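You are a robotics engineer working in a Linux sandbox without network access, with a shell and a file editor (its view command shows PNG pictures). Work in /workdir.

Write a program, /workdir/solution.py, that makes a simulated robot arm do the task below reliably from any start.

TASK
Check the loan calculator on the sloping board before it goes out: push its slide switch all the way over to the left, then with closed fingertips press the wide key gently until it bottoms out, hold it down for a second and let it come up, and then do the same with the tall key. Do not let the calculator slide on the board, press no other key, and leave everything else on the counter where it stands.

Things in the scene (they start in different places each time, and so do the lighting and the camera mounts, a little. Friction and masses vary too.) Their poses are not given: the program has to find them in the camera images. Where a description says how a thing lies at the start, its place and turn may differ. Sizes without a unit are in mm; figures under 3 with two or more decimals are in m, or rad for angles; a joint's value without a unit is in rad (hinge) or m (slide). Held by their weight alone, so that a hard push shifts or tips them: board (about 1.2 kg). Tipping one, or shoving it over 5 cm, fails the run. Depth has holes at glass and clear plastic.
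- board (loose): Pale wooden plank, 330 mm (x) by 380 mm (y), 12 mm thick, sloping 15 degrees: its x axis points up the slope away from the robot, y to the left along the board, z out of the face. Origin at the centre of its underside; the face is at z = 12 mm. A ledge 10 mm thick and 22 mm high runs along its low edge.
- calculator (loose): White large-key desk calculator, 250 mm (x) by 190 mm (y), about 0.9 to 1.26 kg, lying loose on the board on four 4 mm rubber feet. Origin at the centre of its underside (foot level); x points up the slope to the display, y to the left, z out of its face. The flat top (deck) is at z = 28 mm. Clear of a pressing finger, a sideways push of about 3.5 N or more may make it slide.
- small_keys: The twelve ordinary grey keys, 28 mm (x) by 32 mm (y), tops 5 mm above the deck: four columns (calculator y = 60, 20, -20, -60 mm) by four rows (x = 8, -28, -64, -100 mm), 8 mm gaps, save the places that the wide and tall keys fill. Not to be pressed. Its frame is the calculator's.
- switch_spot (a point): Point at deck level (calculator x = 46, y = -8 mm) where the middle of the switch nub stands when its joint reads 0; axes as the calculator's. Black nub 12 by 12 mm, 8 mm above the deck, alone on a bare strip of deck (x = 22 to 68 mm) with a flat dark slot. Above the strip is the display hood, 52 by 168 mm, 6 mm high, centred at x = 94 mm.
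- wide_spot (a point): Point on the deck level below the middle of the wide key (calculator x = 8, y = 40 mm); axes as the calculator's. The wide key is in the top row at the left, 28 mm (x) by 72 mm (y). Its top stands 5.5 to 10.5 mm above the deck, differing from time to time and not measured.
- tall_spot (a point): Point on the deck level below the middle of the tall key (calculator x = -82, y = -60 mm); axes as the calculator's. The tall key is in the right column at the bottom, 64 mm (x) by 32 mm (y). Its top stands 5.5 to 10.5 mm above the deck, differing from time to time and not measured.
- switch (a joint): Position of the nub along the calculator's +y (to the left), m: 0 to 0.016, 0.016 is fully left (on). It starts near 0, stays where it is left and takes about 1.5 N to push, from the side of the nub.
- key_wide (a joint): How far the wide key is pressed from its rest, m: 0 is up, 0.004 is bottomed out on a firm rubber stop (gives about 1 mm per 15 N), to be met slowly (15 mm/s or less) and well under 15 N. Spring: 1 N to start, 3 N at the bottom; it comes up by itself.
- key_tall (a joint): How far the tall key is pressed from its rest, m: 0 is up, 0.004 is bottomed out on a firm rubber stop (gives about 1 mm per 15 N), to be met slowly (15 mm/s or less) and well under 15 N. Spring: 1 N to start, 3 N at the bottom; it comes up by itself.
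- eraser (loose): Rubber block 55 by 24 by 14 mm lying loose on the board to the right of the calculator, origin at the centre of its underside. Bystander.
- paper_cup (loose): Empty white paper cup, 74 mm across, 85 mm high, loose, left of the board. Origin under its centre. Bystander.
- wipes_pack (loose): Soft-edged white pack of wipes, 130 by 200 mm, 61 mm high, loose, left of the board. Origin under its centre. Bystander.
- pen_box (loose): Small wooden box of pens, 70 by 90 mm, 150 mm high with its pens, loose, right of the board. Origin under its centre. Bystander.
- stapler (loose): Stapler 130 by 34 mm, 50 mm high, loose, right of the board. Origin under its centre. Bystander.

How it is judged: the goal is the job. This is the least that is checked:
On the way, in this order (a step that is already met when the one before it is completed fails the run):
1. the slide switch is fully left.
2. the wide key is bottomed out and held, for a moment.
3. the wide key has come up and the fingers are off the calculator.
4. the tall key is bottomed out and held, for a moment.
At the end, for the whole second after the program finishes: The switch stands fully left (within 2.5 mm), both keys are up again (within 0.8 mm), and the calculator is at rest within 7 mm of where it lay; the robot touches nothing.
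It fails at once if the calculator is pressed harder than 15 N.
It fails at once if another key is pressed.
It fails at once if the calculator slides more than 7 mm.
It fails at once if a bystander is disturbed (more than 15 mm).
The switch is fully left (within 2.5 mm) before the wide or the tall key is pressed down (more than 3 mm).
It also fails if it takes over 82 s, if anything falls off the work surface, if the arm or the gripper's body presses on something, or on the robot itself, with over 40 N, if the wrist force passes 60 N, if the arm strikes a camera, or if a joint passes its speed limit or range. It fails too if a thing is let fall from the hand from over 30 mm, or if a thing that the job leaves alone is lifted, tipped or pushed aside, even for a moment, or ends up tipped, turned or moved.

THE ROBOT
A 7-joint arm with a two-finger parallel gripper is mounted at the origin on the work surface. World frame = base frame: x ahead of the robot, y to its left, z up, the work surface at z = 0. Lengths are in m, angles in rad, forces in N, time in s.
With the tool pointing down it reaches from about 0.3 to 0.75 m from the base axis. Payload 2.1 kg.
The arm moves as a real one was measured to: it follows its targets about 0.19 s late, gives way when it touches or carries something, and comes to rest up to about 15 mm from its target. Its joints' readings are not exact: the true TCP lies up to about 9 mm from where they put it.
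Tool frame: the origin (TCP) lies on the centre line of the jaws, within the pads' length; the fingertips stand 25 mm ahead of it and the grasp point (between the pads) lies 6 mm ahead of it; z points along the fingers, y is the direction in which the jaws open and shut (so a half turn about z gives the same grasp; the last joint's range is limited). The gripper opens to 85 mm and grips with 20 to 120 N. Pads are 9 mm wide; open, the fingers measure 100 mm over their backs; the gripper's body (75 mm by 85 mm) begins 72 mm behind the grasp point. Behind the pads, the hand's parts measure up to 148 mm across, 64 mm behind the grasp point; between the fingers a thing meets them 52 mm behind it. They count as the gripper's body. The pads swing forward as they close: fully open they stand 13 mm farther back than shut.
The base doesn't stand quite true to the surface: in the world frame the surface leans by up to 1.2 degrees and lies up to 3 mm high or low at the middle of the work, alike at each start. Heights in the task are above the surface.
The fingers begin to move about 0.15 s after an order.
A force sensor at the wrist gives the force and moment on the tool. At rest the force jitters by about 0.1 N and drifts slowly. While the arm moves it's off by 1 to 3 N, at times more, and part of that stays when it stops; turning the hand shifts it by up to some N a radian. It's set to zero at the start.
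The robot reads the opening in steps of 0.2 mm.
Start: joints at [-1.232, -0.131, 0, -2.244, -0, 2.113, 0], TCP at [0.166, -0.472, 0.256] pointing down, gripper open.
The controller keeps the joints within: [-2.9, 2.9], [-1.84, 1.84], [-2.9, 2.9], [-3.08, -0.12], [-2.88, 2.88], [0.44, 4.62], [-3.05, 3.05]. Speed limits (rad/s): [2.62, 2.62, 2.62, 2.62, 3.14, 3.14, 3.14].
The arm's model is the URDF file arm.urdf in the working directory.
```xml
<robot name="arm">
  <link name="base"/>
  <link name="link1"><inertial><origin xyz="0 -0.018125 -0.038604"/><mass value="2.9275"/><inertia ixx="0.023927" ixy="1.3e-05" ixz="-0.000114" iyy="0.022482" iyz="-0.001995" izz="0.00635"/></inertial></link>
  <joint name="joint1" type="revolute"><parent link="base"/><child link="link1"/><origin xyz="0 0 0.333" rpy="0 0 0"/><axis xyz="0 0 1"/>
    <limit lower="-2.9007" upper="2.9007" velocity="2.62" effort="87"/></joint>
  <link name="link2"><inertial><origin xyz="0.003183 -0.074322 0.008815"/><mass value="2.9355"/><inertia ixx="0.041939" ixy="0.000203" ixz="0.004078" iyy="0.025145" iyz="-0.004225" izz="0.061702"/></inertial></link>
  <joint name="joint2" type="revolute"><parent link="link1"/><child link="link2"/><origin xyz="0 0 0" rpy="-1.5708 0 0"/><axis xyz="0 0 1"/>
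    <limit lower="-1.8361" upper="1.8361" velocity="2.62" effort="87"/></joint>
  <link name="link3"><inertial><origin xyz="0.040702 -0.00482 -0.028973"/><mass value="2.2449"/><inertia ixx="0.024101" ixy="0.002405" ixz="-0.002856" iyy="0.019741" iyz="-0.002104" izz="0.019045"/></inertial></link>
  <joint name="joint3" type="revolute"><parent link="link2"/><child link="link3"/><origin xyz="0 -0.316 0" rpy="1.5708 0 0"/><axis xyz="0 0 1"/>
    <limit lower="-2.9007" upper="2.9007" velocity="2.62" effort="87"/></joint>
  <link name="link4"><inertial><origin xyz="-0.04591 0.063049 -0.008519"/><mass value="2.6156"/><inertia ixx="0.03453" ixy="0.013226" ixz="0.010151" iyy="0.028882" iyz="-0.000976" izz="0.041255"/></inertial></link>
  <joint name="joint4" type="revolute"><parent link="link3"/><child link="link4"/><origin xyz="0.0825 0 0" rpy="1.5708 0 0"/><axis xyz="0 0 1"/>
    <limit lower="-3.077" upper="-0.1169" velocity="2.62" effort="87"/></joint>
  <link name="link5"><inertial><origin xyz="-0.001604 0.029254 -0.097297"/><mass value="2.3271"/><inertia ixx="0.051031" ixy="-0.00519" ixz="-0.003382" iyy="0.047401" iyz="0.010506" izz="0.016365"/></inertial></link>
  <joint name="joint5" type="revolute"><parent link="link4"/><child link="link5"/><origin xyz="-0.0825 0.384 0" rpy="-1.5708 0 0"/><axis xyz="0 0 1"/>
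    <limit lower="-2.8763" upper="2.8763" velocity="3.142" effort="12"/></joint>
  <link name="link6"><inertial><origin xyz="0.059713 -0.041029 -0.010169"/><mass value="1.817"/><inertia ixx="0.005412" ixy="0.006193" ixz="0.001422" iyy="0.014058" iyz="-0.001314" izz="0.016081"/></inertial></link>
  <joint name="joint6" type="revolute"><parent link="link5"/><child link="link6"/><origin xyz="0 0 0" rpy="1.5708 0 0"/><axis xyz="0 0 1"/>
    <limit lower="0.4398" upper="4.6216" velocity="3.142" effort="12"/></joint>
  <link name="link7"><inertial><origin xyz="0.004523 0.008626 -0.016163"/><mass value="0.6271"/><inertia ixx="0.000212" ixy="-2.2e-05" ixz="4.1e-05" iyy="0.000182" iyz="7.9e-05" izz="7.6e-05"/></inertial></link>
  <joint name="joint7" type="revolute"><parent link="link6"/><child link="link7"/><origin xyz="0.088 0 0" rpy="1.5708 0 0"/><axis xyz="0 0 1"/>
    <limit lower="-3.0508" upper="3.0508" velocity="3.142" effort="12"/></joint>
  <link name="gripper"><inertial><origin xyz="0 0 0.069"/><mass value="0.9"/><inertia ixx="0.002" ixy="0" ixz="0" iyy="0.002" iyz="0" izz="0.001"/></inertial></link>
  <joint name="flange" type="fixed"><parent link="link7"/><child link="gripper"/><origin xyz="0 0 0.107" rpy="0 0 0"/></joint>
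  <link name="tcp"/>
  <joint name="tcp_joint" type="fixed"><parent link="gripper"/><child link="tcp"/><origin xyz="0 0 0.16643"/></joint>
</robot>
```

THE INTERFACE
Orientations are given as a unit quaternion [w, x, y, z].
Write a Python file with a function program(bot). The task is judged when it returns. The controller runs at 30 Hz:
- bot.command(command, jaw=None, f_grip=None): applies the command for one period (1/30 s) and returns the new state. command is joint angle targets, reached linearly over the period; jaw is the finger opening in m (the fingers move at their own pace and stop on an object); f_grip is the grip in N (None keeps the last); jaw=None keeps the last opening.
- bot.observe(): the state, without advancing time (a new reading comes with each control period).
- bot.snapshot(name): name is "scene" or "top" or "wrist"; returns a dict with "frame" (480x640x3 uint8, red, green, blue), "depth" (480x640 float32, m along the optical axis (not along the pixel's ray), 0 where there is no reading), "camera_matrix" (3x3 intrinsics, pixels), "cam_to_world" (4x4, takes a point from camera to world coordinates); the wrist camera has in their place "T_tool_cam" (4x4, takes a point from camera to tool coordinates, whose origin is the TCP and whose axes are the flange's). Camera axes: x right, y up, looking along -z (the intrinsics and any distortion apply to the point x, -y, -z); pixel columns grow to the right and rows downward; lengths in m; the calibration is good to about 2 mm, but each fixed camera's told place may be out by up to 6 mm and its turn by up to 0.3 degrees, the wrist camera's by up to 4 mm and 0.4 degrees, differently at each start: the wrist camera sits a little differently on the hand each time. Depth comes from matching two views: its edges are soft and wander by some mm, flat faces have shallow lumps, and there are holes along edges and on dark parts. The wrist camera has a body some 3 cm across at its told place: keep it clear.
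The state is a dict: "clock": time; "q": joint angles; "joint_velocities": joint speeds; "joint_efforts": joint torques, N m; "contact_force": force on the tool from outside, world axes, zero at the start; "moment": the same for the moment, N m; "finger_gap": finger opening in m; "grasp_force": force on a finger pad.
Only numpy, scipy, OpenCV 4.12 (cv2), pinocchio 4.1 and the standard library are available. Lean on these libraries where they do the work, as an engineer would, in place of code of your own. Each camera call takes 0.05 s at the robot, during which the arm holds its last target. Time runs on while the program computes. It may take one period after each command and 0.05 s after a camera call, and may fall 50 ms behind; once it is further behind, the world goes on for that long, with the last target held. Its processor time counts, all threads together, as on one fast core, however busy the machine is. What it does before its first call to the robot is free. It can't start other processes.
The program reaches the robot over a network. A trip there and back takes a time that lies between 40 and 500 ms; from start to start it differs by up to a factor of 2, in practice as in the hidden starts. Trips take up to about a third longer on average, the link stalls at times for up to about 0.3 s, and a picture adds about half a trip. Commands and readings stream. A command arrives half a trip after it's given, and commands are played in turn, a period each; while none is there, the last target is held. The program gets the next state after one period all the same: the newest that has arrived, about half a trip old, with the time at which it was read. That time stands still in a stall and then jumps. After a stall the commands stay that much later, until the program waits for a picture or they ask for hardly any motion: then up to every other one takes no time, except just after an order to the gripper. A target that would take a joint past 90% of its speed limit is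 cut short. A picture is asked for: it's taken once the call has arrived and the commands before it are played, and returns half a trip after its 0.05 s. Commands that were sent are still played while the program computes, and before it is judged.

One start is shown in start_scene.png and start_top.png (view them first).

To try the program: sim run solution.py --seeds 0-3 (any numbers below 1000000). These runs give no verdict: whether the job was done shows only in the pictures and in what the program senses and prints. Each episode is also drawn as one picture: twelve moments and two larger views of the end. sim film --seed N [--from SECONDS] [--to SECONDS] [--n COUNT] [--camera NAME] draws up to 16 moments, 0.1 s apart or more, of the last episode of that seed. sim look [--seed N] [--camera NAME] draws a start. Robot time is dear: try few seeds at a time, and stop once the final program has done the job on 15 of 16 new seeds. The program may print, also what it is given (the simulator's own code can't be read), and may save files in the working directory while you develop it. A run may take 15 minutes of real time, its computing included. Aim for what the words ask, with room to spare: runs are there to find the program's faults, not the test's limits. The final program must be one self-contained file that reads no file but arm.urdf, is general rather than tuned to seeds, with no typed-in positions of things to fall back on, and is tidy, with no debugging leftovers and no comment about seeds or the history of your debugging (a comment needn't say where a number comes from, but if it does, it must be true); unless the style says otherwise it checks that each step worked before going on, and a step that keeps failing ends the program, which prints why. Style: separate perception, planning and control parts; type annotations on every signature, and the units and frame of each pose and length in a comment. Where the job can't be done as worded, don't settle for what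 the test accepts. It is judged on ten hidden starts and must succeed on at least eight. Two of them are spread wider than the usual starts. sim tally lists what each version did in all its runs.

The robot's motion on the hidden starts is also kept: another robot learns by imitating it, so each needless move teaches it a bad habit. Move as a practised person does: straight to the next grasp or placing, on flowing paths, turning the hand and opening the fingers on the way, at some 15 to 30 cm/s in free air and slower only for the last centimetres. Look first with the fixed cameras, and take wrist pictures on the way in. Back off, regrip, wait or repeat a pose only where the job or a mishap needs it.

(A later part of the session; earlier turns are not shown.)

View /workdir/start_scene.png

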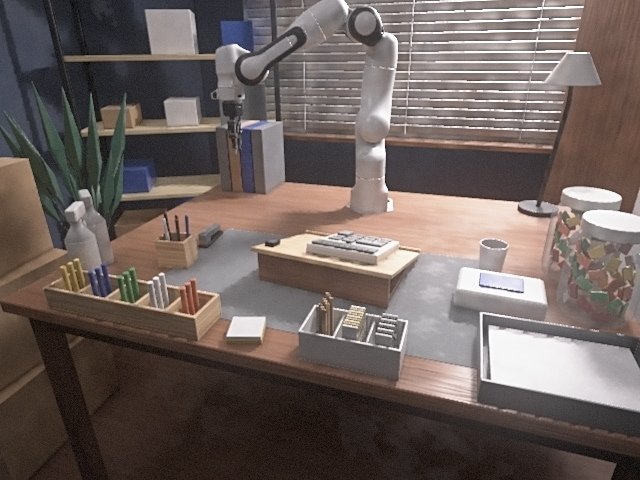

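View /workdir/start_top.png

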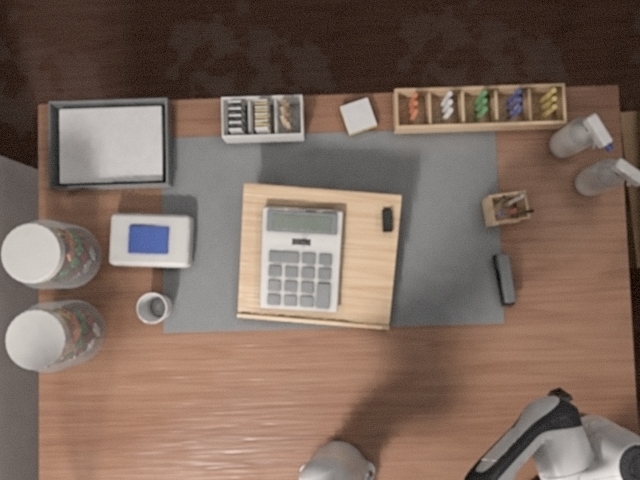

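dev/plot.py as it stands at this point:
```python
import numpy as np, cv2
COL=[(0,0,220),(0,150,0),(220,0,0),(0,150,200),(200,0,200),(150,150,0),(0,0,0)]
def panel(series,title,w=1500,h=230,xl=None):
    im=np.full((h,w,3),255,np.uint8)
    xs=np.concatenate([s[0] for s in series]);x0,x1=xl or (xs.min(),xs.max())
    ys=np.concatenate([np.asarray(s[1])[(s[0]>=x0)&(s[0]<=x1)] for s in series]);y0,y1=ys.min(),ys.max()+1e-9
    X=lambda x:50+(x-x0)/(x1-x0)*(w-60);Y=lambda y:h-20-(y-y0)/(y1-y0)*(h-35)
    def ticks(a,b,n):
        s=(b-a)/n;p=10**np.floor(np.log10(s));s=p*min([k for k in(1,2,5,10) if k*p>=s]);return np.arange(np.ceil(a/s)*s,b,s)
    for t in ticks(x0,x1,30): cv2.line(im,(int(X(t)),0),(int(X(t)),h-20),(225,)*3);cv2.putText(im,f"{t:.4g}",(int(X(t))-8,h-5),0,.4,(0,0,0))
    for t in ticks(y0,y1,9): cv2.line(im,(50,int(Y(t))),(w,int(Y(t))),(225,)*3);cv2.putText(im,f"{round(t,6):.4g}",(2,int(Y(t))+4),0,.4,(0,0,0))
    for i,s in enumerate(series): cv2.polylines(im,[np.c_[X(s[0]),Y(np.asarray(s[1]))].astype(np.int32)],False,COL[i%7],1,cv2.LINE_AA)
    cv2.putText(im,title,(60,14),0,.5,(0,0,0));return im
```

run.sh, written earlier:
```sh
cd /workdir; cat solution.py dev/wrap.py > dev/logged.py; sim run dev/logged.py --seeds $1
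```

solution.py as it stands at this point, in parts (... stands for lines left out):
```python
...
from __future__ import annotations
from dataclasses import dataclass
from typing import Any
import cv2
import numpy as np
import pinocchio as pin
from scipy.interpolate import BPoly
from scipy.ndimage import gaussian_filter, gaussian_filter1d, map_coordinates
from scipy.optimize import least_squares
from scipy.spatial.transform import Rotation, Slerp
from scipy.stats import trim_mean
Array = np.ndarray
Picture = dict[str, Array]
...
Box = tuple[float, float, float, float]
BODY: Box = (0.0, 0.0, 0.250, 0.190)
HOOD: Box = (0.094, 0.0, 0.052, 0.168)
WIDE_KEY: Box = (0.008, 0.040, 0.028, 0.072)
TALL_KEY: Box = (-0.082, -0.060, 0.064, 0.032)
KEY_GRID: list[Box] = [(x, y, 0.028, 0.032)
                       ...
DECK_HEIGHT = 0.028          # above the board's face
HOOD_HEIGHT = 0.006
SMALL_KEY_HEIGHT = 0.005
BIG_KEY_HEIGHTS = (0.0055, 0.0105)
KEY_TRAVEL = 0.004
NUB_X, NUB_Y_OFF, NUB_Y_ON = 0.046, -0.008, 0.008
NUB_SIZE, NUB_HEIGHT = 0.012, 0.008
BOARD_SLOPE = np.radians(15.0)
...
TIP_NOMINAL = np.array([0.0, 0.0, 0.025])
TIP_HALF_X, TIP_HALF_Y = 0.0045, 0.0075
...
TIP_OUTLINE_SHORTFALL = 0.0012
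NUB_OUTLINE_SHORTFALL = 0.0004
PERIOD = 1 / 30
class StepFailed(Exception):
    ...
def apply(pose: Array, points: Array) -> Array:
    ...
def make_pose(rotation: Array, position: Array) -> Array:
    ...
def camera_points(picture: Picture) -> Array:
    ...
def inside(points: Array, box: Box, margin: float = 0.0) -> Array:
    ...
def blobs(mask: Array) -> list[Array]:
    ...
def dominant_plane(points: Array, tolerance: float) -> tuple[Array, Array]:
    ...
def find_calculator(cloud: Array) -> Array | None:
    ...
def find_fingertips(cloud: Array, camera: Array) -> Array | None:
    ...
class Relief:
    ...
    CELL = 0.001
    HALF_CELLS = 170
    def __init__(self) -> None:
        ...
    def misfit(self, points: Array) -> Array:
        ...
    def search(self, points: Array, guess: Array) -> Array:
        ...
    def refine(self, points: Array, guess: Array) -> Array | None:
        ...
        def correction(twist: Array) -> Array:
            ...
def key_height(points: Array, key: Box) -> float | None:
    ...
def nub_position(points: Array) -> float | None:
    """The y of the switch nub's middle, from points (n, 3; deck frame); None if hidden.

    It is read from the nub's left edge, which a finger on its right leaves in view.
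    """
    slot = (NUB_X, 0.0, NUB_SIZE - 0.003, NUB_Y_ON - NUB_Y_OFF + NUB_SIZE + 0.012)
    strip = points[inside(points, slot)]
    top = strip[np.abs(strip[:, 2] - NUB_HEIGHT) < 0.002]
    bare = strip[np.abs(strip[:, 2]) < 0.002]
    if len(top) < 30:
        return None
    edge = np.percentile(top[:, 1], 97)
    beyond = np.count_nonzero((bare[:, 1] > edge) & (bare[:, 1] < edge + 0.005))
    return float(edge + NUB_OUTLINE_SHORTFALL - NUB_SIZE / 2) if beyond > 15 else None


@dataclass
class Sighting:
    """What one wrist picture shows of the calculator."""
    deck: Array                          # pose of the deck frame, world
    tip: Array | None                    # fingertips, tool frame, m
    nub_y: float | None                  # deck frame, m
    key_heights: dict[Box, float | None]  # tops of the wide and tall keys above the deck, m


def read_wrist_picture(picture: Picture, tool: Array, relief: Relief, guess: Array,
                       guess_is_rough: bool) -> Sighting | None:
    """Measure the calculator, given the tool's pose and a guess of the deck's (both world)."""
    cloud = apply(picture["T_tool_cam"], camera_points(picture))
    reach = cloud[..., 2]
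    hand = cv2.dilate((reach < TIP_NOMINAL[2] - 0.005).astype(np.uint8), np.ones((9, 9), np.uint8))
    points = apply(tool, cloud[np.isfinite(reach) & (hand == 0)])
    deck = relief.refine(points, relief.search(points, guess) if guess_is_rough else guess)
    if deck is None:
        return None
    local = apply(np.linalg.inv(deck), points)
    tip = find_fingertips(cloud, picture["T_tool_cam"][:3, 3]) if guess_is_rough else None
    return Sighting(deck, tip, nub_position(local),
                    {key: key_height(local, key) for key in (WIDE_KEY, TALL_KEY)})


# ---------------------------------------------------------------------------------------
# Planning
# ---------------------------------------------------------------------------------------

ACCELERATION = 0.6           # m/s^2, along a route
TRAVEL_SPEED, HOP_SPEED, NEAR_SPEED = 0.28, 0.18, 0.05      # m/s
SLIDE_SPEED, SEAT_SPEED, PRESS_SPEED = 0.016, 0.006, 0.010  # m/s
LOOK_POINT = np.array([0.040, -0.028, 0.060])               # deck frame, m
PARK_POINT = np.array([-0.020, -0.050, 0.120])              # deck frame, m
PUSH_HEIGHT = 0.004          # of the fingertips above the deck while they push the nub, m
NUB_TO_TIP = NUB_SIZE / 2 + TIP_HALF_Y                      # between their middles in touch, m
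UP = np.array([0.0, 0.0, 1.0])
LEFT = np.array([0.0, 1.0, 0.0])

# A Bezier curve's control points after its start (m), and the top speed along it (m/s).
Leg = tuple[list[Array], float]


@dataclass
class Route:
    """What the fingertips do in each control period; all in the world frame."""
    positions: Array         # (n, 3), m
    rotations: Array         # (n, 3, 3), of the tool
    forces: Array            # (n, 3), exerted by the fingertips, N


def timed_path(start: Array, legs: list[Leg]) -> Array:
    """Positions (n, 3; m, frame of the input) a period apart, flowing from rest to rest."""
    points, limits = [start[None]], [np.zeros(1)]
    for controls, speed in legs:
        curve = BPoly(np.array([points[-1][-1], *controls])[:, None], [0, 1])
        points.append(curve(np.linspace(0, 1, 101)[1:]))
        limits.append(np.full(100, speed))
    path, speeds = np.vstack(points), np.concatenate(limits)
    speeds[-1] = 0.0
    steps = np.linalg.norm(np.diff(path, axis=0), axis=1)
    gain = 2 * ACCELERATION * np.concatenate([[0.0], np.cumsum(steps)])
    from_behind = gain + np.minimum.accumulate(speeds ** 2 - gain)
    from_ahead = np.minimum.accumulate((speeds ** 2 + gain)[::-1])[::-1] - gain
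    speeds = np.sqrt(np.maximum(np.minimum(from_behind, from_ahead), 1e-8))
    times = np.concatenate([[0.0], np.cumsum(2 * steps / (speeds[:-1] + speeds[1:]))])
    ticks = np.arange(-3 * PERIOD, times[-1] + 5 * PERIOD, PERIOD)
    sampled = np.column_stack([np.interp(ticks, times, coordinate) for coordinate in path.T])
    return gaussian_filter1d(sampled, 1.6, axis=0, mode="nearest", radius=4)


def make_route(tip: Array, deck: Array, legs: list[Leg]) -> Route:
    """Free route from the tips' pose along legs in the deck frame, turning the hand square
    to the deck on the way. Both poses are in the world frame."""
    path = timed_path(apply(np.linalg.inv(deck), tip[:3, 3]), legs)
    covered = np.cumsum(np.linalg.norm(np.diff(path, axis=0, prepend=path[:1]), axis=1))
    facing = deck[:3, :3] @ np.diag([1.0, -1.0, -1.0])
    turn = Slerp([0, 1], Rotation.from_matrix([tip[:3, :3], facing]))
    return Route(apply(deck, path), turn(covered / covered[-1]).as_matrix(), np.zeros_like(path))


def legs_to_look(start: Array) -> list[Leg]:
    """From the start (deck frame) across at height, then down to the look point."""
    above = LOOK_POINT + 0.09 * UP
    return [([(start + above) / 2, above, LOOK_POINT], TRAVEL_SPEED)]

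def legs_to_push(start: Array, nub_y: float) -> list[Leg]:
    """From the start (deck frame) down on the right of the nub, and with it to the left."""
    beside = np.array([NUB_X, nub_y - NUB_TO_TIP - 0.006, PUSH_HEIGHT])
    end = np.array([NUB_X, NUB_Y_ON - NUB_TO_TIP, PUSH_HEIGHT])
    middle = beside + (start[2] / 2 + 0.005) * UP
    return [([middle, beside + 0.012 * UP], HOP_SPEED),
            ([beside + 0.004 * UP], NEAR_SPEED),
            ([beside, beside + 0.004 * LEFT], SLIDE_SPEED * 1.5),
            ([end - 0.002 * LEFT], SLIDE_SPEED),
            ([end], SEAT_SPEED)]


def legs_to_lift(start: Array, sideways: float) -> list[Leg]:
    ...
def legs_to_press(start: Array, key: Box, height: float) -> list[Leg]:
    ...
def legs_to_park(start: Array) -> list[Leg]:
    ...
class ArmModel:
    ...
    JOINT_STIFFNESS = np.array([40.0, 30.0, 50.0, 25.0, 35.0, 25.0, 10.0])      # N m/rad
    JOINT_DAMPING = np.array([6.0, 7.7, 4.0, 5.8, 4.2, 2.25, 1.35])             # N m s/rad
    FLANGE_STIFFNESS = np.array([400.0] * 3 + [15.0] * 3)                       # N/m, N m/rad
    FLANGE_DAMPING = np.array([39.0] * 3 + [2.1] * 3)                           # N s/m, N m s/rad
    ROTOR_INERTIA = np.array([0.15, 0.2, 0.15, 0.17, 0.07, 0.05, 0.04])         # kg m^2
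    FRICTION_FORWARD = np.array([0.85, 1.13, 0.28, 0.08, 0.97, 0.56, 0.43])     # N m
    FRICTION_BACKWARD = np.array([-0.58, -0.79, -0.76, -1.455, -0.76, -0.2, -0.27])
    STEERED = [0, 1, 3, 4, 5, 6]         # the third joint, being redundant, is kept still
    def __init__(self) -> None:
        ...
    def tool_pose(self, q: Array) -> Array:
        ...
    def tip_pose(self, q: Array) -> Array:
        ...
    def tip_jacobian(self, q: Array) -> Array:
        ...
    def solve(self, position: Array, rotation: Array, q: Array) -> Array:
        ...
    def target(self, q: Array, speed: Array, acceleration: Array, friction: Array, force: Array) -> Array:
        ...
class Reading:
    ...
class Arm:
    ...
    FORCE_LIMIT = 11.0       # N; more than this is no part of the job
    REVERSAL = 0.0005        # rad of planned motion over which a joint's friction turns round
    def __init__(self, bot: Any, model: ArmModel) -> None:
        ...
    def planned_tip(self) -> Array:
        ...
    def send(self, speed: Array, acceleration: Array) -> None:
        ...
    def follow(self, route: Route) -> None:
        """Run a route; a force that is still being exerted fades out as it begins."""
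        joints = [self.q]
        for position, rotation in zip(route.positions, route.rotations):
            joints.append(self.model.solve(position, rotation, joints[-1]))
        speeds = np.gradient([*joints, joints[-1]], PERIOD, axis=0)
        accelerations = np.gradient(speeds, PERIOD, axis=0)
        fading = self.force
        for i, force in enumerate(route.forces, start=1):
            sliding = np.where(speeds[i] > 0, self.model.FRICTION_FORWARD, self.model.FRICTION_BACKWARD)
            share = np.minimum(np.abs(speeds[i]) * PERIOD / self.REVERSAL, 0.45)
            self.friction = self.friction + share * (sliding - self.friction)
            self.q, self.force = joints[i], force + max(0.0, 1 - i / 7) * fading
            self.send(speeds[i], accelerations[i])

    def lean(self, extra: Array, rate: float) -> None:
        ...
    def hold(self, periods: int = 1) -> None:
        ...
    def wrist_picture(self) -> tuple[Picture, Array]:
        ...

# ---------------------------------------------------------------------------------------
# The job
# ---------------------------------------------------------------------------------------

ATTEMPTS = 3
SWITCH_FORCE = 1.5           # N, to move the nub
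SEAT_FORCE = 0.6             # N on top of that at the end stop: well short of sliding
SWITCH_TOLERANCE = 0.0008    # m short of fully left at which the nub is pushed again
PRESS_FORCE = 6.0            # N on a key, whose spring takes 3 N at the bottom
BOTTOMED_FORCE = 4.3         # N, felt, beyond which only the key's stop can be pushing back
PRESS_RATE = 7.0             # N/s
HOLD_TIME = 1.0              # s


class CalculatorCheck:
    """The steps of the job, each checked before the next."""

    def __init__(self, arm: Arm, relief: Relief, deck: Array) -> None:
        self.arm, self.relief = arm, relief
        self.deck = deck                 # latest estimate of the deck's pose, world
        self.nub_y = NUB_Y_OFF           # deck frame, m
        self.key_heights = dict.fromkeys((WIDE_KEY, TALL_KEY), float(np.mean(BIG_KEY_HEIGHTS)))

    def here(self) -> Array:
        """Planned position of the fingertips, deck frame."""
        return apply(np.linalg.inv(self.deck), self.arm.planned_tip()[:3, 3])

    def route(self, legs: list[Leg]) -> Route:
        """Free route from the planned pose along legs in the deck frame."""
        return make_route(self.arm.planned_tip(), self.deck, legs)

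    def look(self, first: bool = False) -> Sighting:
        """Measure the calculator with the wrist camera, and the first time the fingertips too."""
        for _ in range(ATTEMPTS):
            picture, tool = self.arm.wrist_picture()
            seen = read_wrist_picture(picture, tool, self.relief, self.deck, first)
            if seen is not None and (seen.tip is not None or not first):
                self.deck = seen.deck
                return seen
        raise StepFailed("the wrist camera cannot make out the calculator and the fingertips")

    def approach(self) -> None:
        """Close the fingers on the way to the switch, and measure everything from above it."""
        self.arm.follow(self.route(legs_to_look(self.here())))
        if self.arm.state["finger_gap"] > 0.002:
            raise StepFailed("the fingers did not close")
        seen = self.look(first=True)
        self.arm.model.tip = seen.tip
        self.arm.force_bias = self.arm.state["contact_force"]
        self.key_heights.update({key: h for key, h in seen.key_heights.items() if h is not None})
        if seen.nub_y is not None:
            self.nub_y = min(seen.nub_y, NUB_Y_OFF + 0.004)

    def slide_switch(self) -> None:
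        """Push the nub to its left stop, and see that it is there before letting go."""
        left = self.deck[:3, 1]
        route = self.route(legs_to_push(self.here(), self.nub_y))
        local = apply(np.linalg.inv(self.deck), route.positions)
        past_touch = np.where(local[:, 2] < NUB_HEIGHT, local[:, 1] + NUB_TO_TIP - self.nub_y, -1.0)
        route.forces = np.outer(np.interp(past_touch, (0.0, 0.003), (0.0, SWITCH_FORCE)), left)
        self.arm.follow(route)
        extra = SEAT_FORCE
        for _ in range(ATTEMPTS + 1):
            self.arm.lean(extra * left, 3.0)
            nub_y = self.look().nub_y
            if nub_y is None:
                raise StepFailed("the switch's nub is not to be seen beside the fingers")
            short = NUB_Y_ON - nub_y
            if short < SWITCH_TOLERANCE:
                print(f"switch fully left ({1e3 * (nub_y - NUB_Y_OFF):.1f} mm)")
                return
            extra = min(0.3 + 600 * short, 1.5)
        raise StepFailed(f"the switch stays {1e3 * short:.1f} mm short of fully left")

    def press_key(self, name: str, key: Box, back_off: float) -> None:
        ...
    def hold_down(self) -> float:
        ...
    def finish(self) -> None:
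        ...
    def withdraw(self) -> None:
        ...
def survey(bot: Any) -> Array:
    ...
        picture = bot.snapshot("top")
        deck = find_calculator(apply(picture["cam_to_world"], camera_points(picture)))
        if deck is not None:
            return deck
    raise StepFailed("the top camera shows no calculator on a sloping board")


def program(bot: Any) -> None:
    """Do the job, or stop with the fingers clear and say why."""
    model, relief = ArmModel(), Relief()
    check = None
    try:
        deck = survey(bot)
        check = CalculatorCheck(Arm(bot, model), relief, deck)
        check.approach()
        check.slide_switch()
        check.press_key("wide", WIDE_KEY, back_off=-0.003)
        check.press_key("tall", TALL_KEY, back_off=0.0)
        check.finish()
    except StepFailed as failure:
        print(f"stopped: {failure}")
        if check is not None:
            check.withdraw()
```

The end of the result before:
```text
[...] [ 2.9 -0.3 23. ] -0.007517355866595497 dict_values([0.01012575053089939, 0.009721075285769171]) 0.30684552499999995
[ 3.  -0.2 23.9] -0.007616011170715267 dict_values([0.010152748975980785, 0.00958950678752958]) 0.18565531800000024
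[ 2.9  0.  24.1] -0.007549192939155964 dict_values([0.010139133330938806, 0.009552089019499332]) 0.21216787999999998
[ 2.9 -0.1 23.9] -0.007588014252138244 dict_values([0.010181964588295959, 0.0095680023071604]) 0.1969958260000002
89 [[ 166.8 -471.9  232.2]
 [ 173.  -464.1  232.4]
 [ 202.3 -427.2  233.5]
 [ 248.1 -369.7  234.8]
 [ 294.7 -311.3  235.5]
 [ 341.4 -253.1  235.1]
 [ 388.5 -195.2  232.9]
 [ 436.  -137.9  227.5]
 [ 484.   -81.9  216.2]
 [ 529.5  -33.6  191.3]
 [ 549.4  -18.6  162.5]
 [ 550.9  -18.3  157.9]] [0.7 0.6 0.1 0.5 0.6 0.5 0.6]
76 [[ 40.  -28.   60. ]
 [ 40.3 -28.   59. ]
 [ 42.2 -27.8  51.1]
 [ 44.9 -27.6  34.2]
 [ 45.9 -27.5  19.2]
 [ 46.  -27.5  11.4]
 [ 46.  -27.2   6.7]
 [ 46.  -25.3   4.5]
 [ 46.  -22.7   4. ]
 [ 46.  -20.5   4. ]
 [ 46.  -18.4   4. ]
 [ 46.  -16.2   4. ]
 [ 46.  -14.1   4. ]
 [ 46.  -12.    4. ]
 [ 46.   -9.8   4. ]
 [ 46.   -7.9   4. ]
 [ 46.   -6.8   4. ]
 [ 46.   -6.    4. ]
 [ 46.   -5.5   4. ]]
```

```bash
cd /workdir; cat > dev/an.py <<'E'
import sys,glob,pickle;sys.path[:0]=['.','dev']
from solution import *;from plot import *
np.set_printoptions(precision=1,suppress=True,linewidth=200)
m=ArmModel();ims=[]
for f in sys.argv[1:]:
    L=pickle.load(open(f,'rb'));rows=L['rows'];looks=[l for l in L['looks'] if l[2]]
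    C=looks[0][2]['deck'];Ci=np.linalg.inv(C);m.tip=looks[0][2]['tip'];print(f,m.tip*1e3)
    for i,T,s in looks: print(i,(Ci@s['deck'])[:3,3]*1e3,s['nub_y'],list(s['key_heights'].values()),'tip',apply(np.linalg.inv(s['deck'])@T,m.tip)*1e3)
    t=np.arange(len(rows))/30
    P=np.array([apply(Ci,m.tip_pose(r[2])[:3,3]) for r in rows])*1e3;X=np.array([apply(Ci,m.tip_pose(r[1]['q'])[:3,3]) for r in rows])*1e3
    F=np.array([r[1]['contact_force']@C[:3,:3] for r in rows]);FF=np.array([r[3]@C[:3,:3] for r in rows]);F-=F[looks[0][0]-1]*0
    dl=min(range(3,16),key=lambda d:np.abs(X[d:70+d]-P[:70]).sum());Pd=np.vstack([P[:1].repeat(dl,0),P[:-dl]]);FF=np.vstack([FF[:1].repeat(dl,0),FF[:-dl]])
    ims+=[panel([(t,np.clip(X-Pd,-6,6)[:,i]) for i in range(3)],f'err delay {dl}',h=200),panel([(t,np.clip(X[:,1],-30,20)+20),(t,np.clip(Pd[:,1],-30,20)+20),(t,np.clip(X[:,2],0,25)),(t,np.clip(Pd[:,2],0,25))],'y+20, z',h=260),panel([(t,F[:,i]) for i in range(3)]+[(t,-FF[:,1]),(t,-FF[:,2])],'F',h=260)]
cv2.imwrite('dev/a.png',np.vstack(ims))
E
bash dev/run.sh 1; bash dev/run.sh 3; python dev/an.py $(ls dev/log/*|tail -2)
```

View /workdir/dev/a.png

```text
seed 1: ran (9.14 s, 0.2 s of it while the program computed)
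  peaks (forces smoothed over 0.04 s; joint_speed as a share of its limit): {'wrist_N': 2.16, 'joint_speed': 0.25}
  printed:
    stopped: the switch's nub is not to be seen beside the fingers
    dev/log/1799219124.119.pkl
seed 1 drawn, picture: /workdir/pics/film_6_1.png
1 run
seed 3: ran (9.44 s, 0.37 s of it while the program computed)
  peaks (forces smoothed over 0.04 s; joint_speed as a share of its limit): {'wrist_N': 2.2, 'joint_speed': 0.23}
  printed:
    stopped: the switch's nub is not to be seen beside the fingers
    dev/log/1799219152.778.pkl
seed 3 drawn, picture: /workdir/pics/film_7_3.png
1 run
dev/log/1799219124.119.pkl [ 1.4  3.  21.9]
91 [ 0.  0. -0.] -0.007392478887565355 [0.005858735371160342, 0.008000031650989163] tip [ 33.7 -13.   52.8]
174 [-0.1  2.1 -0. ] None [None, None] tip [46.7 -7.   4.3]
dev/log/1799219152.778.pkl [-0.3  0.6 20.2]
87 [-0.  0.  0.] -0.008087604154274574 [0.007015304868801489, 0.008595833681079613] tip [ 41.7 -27.7  58.3]
171 [0.2 2.1 0.3] None [None, None] tip [46.5 -6.5  3.8]
```

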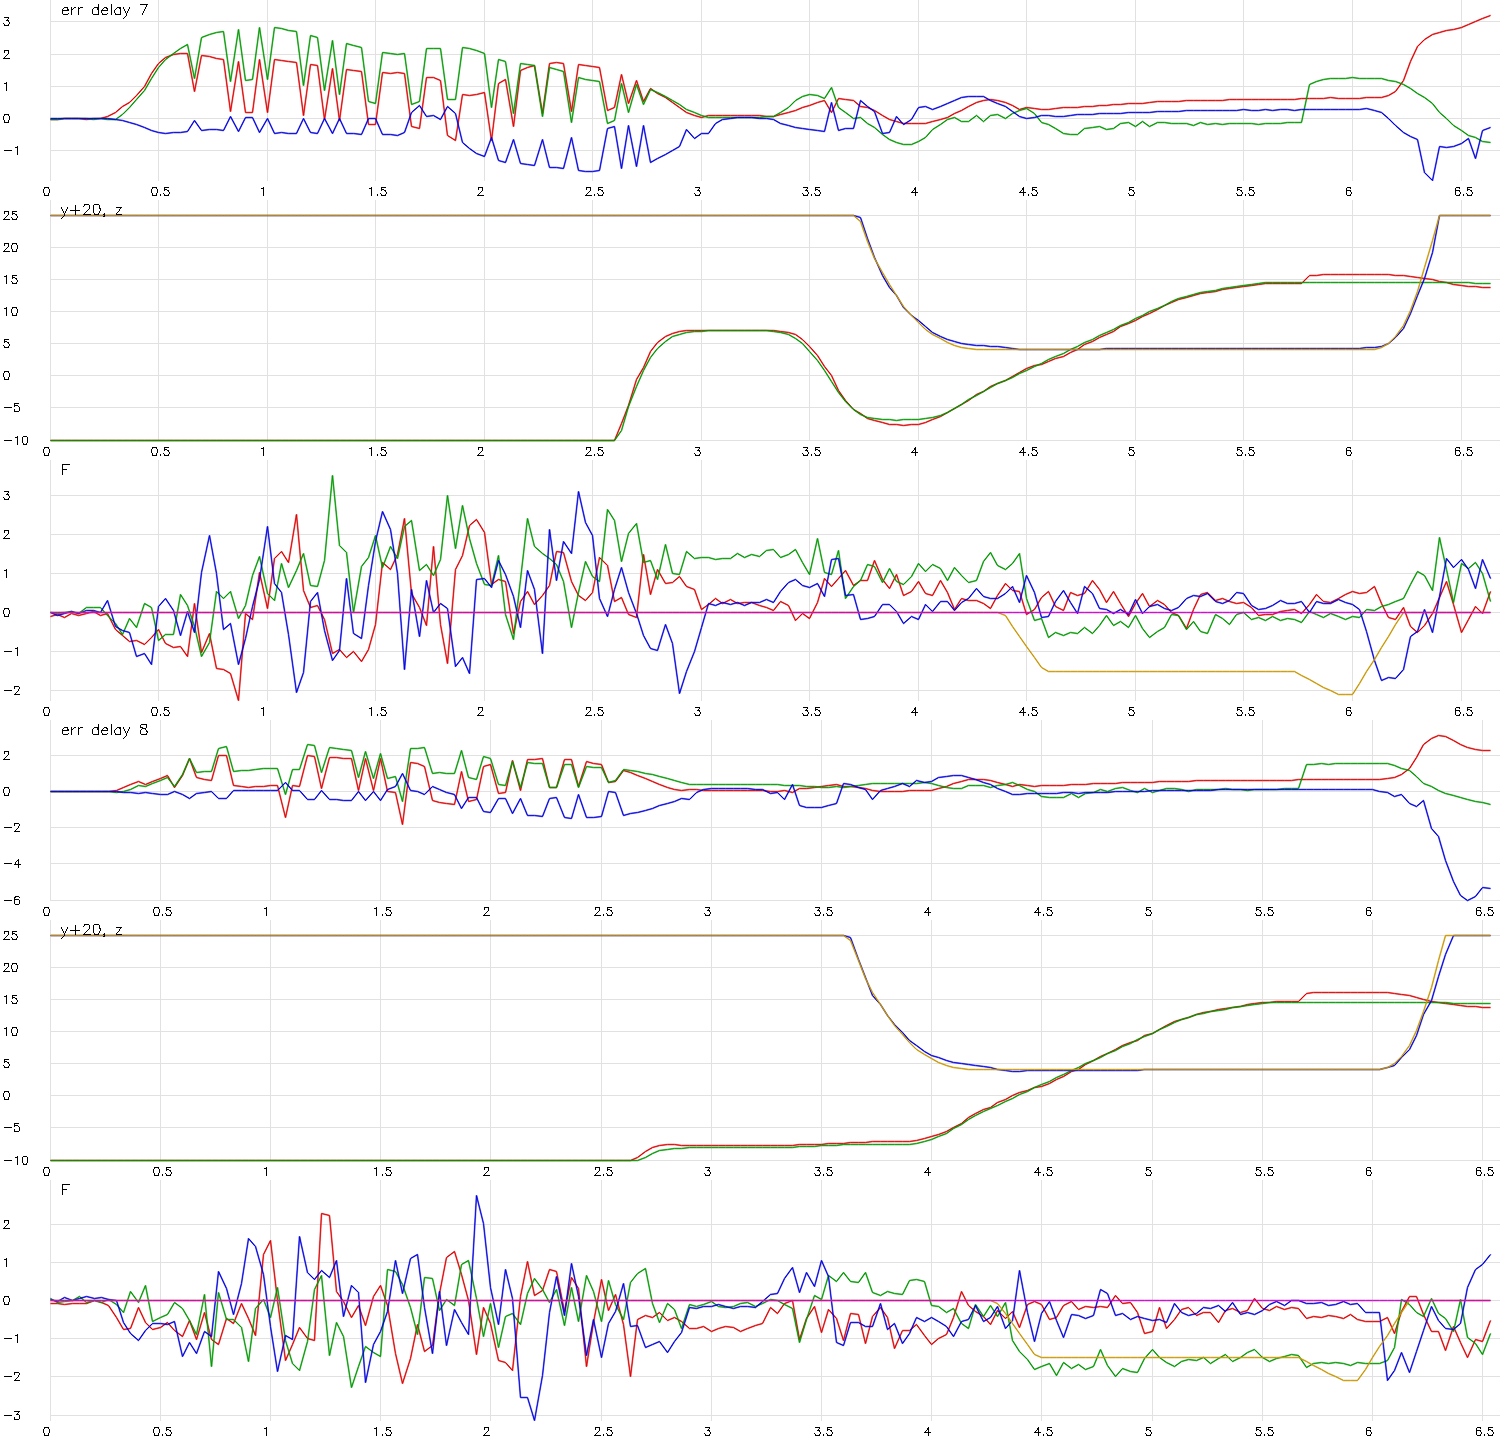

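```bash
cd /workdir; python - <<'E'
s=open('solution.py').read()
a=s.index('@dataclass\nclass Sighting'); b=s.index('# ----',a)
s=s[:a]+'''@dataclass
class Sighting:
    """What one wrist picture shows of the calculator."""
    deck: Array                           # pose of the deck frame, world
    nub_y: float | None                   # deck frame, m
    key_heights: dict[Box, float | None]  # tops of the wide and tall keys above the deck, m


class WristEye:
    """Measures the calculator in wrist pictures taken with the fingers closed."""

    def __init__(self) -> None:
        self.relief = Relief()
        self.past_hand = np.ones((480, 640), bool)       # pixels that the hand leaves free

    def learn_hand(self, picture: Picture) -> Array | None:
        """Note the hand's outline in a picture with nothing near it; the fingertips (tool frame, m)."""
        cloud = apply(picture["T_tool_cam"], camera_points(picture))
        hand = (cloud[..., 2] < TIP_NOMINAL[2] + 0.005).astype(np.uint8)
        self.past_hand = cv2.dilate(hand, np.ones((7, 7), np.uint8)) == 0
        camera = picture["T_tool_cam"][:3, 3]
        seen = apply(np.linalg.inv(picture["T_tool_cam"]), TIP_NOMINAL) * (1, -1, -1)
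        column, row = (picture["camera_matrix"] @ seen / seen[2])[:2].astype(int)
        return find_fingertips(cloud[row - 50:row + 60, column - 70:column + 70], camera)

    def measure(self, picture: Picture, tool: Array, guess: Array, rough: bool) -> Sighting | None:
        """Measure the calculator, given the tool's pose and a guess of the deck's (both world)."""
        seen = camera_points(picture)[self.past_hand & (picture["depth"] > 0)]
        points = apply(tool @ picture["T_tool_cam"], seen)
        sample = points[::11]
        deck = self.relief.refine(sample, self.relief.search(sample, guess) if rough else guess)
        if deck is None:
            return None
        local = apply(np.linalg.inv(deck), points)
        return Sighting(deck, nub_position(local), {key: key_height(local, key) for key in (WIDE_KEY, TALL_KEY)})


'''+s[b:]
a=s.index('    def look(self'); b=s.index('        self.arm.force_bias = self.arm.state')
s=s[:a]+'''    def look(self, first: bool = False) -> Sighting:
        """Measure the calculator with the wrist camera, and the first time the fingertips too."""
        for _ in range(ATTEMPTS):
            picture, tool = self.arm.wrist_picture()
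            tip = self.eye.learn_hand(picture) if first else self.arm.model.tip
            seen = self.eye.measure(picture, tool, self.deck, rough=first)
            if seen is not None and tip is not None:
                self.deck, self.arm.model.tip = seen.deck, tip
                return seen
        raise StepFailed("the wrist camera cannot make out the calculator and the fingertips")

    def approach(self) -> None:
        """Close the fingers on the way to the switch, and measure everything from above it."""
        self.arm.follow(self.route(legs_to_look(self.here())))
        if self.arm.state["finger_gap"] > 0.002:
            raise StepFailed("the fingers did not close")
        seen = self.look(first=True)
'''+s[b:]
s=s.replace("arm: Arm, relief: Relief, deck","arm: Arm, eye: WristEye, deck").replace("self.arm, self.relief = arm, relief","self.arm, self.eye = arm, eye").replace("model, relief = ArmModel(), Relief()","model, eye = ArmModel(), WristEye()").replace("model), relief, deck","model), eye, deck")
open('solution.py','w').write(s)
w=open('dev/wrap.py').read()
a=w.index('_rw=');b=w.index('def program')
w=w[:a]+'''_rw=WristEye.measure
def _m(self,p,tool,*a,**k):
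    r=_rw(self,p,tool,*a,**k); _LOG['looks'].append((len(_LOG['rows']),tool,None if r is None else dict(vars(r)))); return r
WristEye.measure=_m
'''+w[b:]
open('dev/wrap.py','w').write(w)
E
sed -i "s/m.tip=looks\[0\]\[2\]\['tip'\]/m.tip=rows[-1][4]/" dev/an.py
cat > dev/t2.py <<'E'
import sys,glob,pickle,time;sys.path.insert(0,'.')
from solution import *
np.set_printoptions(precision=1,suppress=True,linewidth=200)
m=ArmModel();ims=[]
for f in sys.argv[1:]:
    L=pickle.load(open(f,'rb'));e=WristEye();d=L['snaps'][0][2];C=find_calculator(apply(d['cam_to_world'],camera_points(d)));C0=None
    for (n,i,d,st),lk in zip(L['snaps'][1:],L['looks']):
        t=time.process_time()
        if C0 is None: tip=e.learn_hand(d)
        s=e.measure(d,lk[1],C,C0 is None);C=s.deck
        if C0 is None: C0=C
        print(tip*1e3,(np.linalg.inv(C0)@C)[:3,3]*1e3,s.nub_y,list(s.key_heights.values()),apply(np.linalg.inv(C)@lk[1],tip)*1e3,round(time.process_time()-t,3))
    d=L['snaps'][2][2];sl=np.s_[240:380,280:480];z=d['depth'][sl]
    ims.append(cv2.resize(np.hstack([d['frame'][sl][...,::-1],cv2.applyColorMap((np.clip((z-.16)/.04,0,1)*255).astype(np.uint8),cv2.COLORMAP_TURBO)]),None,fx=3,fy=3,interpolation=0))
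cv2.imwrite('dev/b.png',np.vstack(ims))
E
OMP_NUM_THREADS=1 python dev/t2.py dev/log/*
```

View /workdir/dev/b.png

```text
[ 1.4  3.  21.9] [ 0. -0. -0.] -0.007984142641903138 [0.005851450079873387, 0.007982665190552907] [ 33.7 -13.5  52.8] 0.129
[ 1.4  3.  21.9] [-0.1  2.   0.1] 0.006238768945452703 [0.005846602316357627, 0.00789515611819902] [46.7 -7.2  4.2] 0.064
[-0.3  0.6 20.2] [-0.  0.  0.] -0.008047774563175744 [0.00703015795197378, 0.008590087257561892] [ 41.7 -27.7  58.3] 0.114
[-0.3  0.6 20.2] [0.  2.4 0.3] 0.006678023043173808 [0.00704836368723798, 0.008556617349961264] [46.6 -6.8  3.8] 0.077
```

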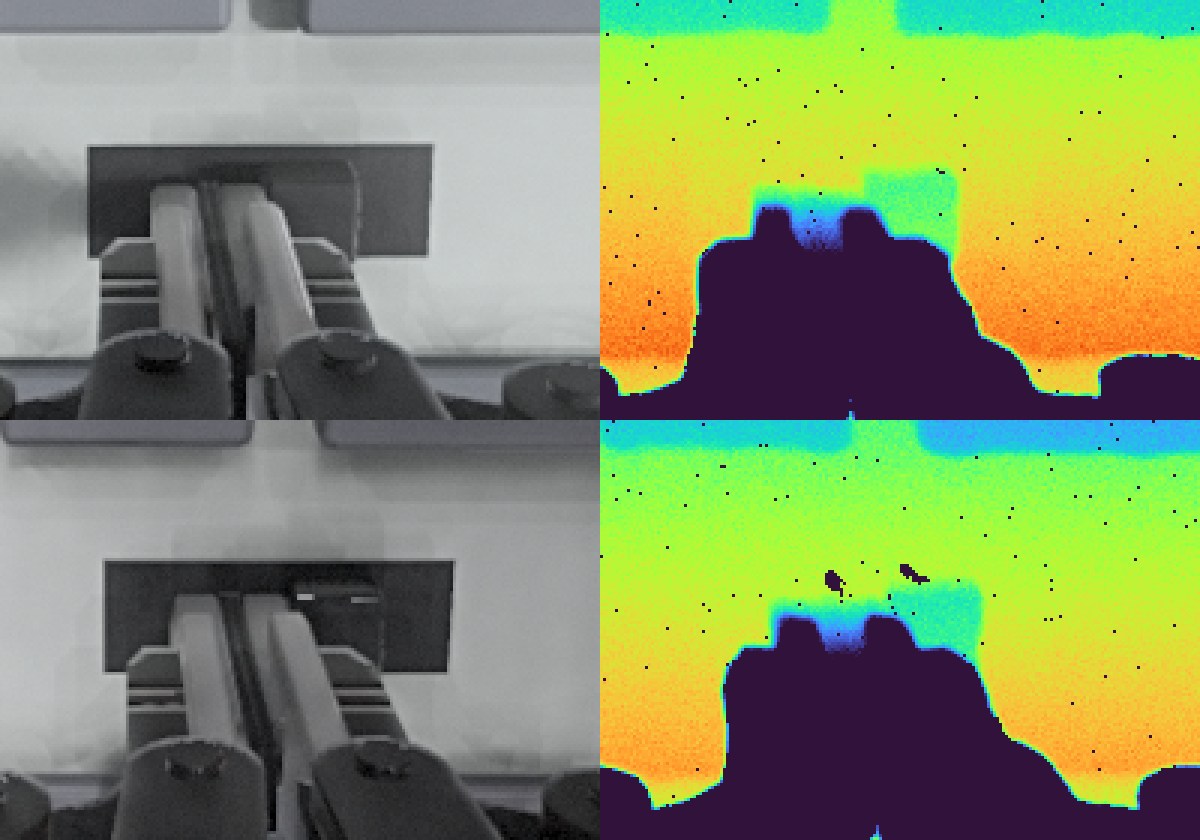

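```bash
cd /workdir; python - <<'E'
s=open('solution.py').read()
def rep(a,b):
    global s
    assert s.count(a)==1,a
    s=s.replace(a,b)
rep("end = np.array([NUB_X, NUB_Y_ON - NUB_TO_TIP, PUSH_HEIGHT])","end = np.array([NUB_X, NUB_Y_ON - NUB_TO_TIP + HIDDEN_GIVE + OVERTRAVEL, PUSH_HEIGHT])")
rep("([end - 0.002 * LEFT], SLIDE_SPEED)","([end - 0.0035 * LEFT], SLIDE_SPEED)")
rep("UP = np.array([0.0, 0.0, 1.0])","""HIDDEN_GIVE = 0.0018         # by which the pushing tips trail the joint readings, m
OVERTRAVEL = 0.0012          # past the switch's stop, m: the soft arm adds about 0.5 N for it
UP = np.array([0.0, 0.0, 1.0])""")
rep("SEAT_FORCE = 0.6             # N on top of that at the end stop: well short of sliding\n","")
rep('"""Run a route; a force that is still being exerted fades out as it begins."""','"""Run a route; the force being exerted blends into the route\'s as it begins."""')
rep("force + max(0.0, 1 - i / 7) * fading","force + max(0.0, 1 - i / 6) * (fading - force)")
rep("""        extra = SEAT_FORCE
        for _ in range(ATTEMPTS + 1):
            self.arm.lean(extra * left, 3.0)
""","""        for _ in range(ATTEMPTS + 1):
""")
rep("""            extra = min(0.3 + 600 * short, 1.5)
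""","""            route = self.route([([self.here() + min(short + 0.0005, 0.003) * LEFT], SEAT_SPEED)])
            route.forces[:] = self.arm.force
            self.arm.follow(route)
""")
open('solution.py','w').write(s)
E
bash dev/run.sh 3-4;  python dev/an.py $(ls dev/log/*|tail -2)
```

View /workdir/dev/a.png

```text
seed 3: ran (18.73 s, 0.39 s of it while the program computed)
  peaks (forces smoothed over 0.04 s; joint_speed as a share of its limit): {'wrist_N': 7.72, 'joint_speed': 0.23}
  printed:
    switch fully left (16.3 mm)
    wide key held down with 7.3 N, 2.0 mm deep
    tall key held down with 7.6 N, 2.5 mm deep
    FINAL 0.007440697419596886 dict_values([0.006986516424541671, 0.008520452210522021]) dict_values([0.00704067762985746, 0.00858579487761784]) [-0.00047801 -0.00212761 -0.00023518]
    dev/log/1799219269.097.pkl
seed 4: ran (18.52 s, 0.41 s of it while the program computed)
  peaks (forces smoothed over 0.04 s; joint_speed as a share of its limit): {'wrist_N': 7.55, 'joint_speed': 0.23}
  printed:
    switch fully left (15.9 mm)
    wide key held down with 6.9 N, 2.7 mm deep
    tall key held down with 7.5 N, 2.5 mm deep
    FINAL 0.008217273780715474 dict_values([0.009413639305321714, 0.007827938854672221]) dict_values([0.009439570534939618, 0.007889881091099227]) [ 4.94637829e-04 -1.06447901e-03  4.37477851e-05]
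    dev/log/1799219268.913.pkl
seed 3 drawn, picture: /workdir/pics/film_9_3.png
seed 4 drawn, picture: /workdir/pics/film_9_4.png
2 run
dev/log/1799219268.913.pkl [-0.9  0.4 25.5]
90 [ 0. -0. -0.] -0.0067802987988473794 [0.009439570534939618, 0.007889881091099227] tip [ 35.  -26.9  53.6]
175 [-0.1  1.5  0.2] 0.007856093623074495 [0.009400806269716906, 0.007777142791285954] tip [46.3 -5.3  4.9]
467 [0.4 0.5 0.3] 0.008217273780715474 [0.009413639305321714, 0.007827938854672221] tip [-17.2 -49.2 118.8]
dev/log/1799219269.097.pkl [-0.4  0.5 20. ]
87 [ 0.  0. -0.] -0.008443724012807012 [0.00704067762985746, 0.00858579487761784] tip [ 41.6 -27.6  58.6]
176 [0.1 1.8 0.4] 0.008272254207929545 [0.007015599842921976, 0.008499957998552663] tip [46.4 -5.4  3.7]
469 [-0.3 -0.3  0.1] 0.007440697419596886 [0.006986516424541671, 0.008520452210522021] tip [-16.5 -49.5 118.9]
```

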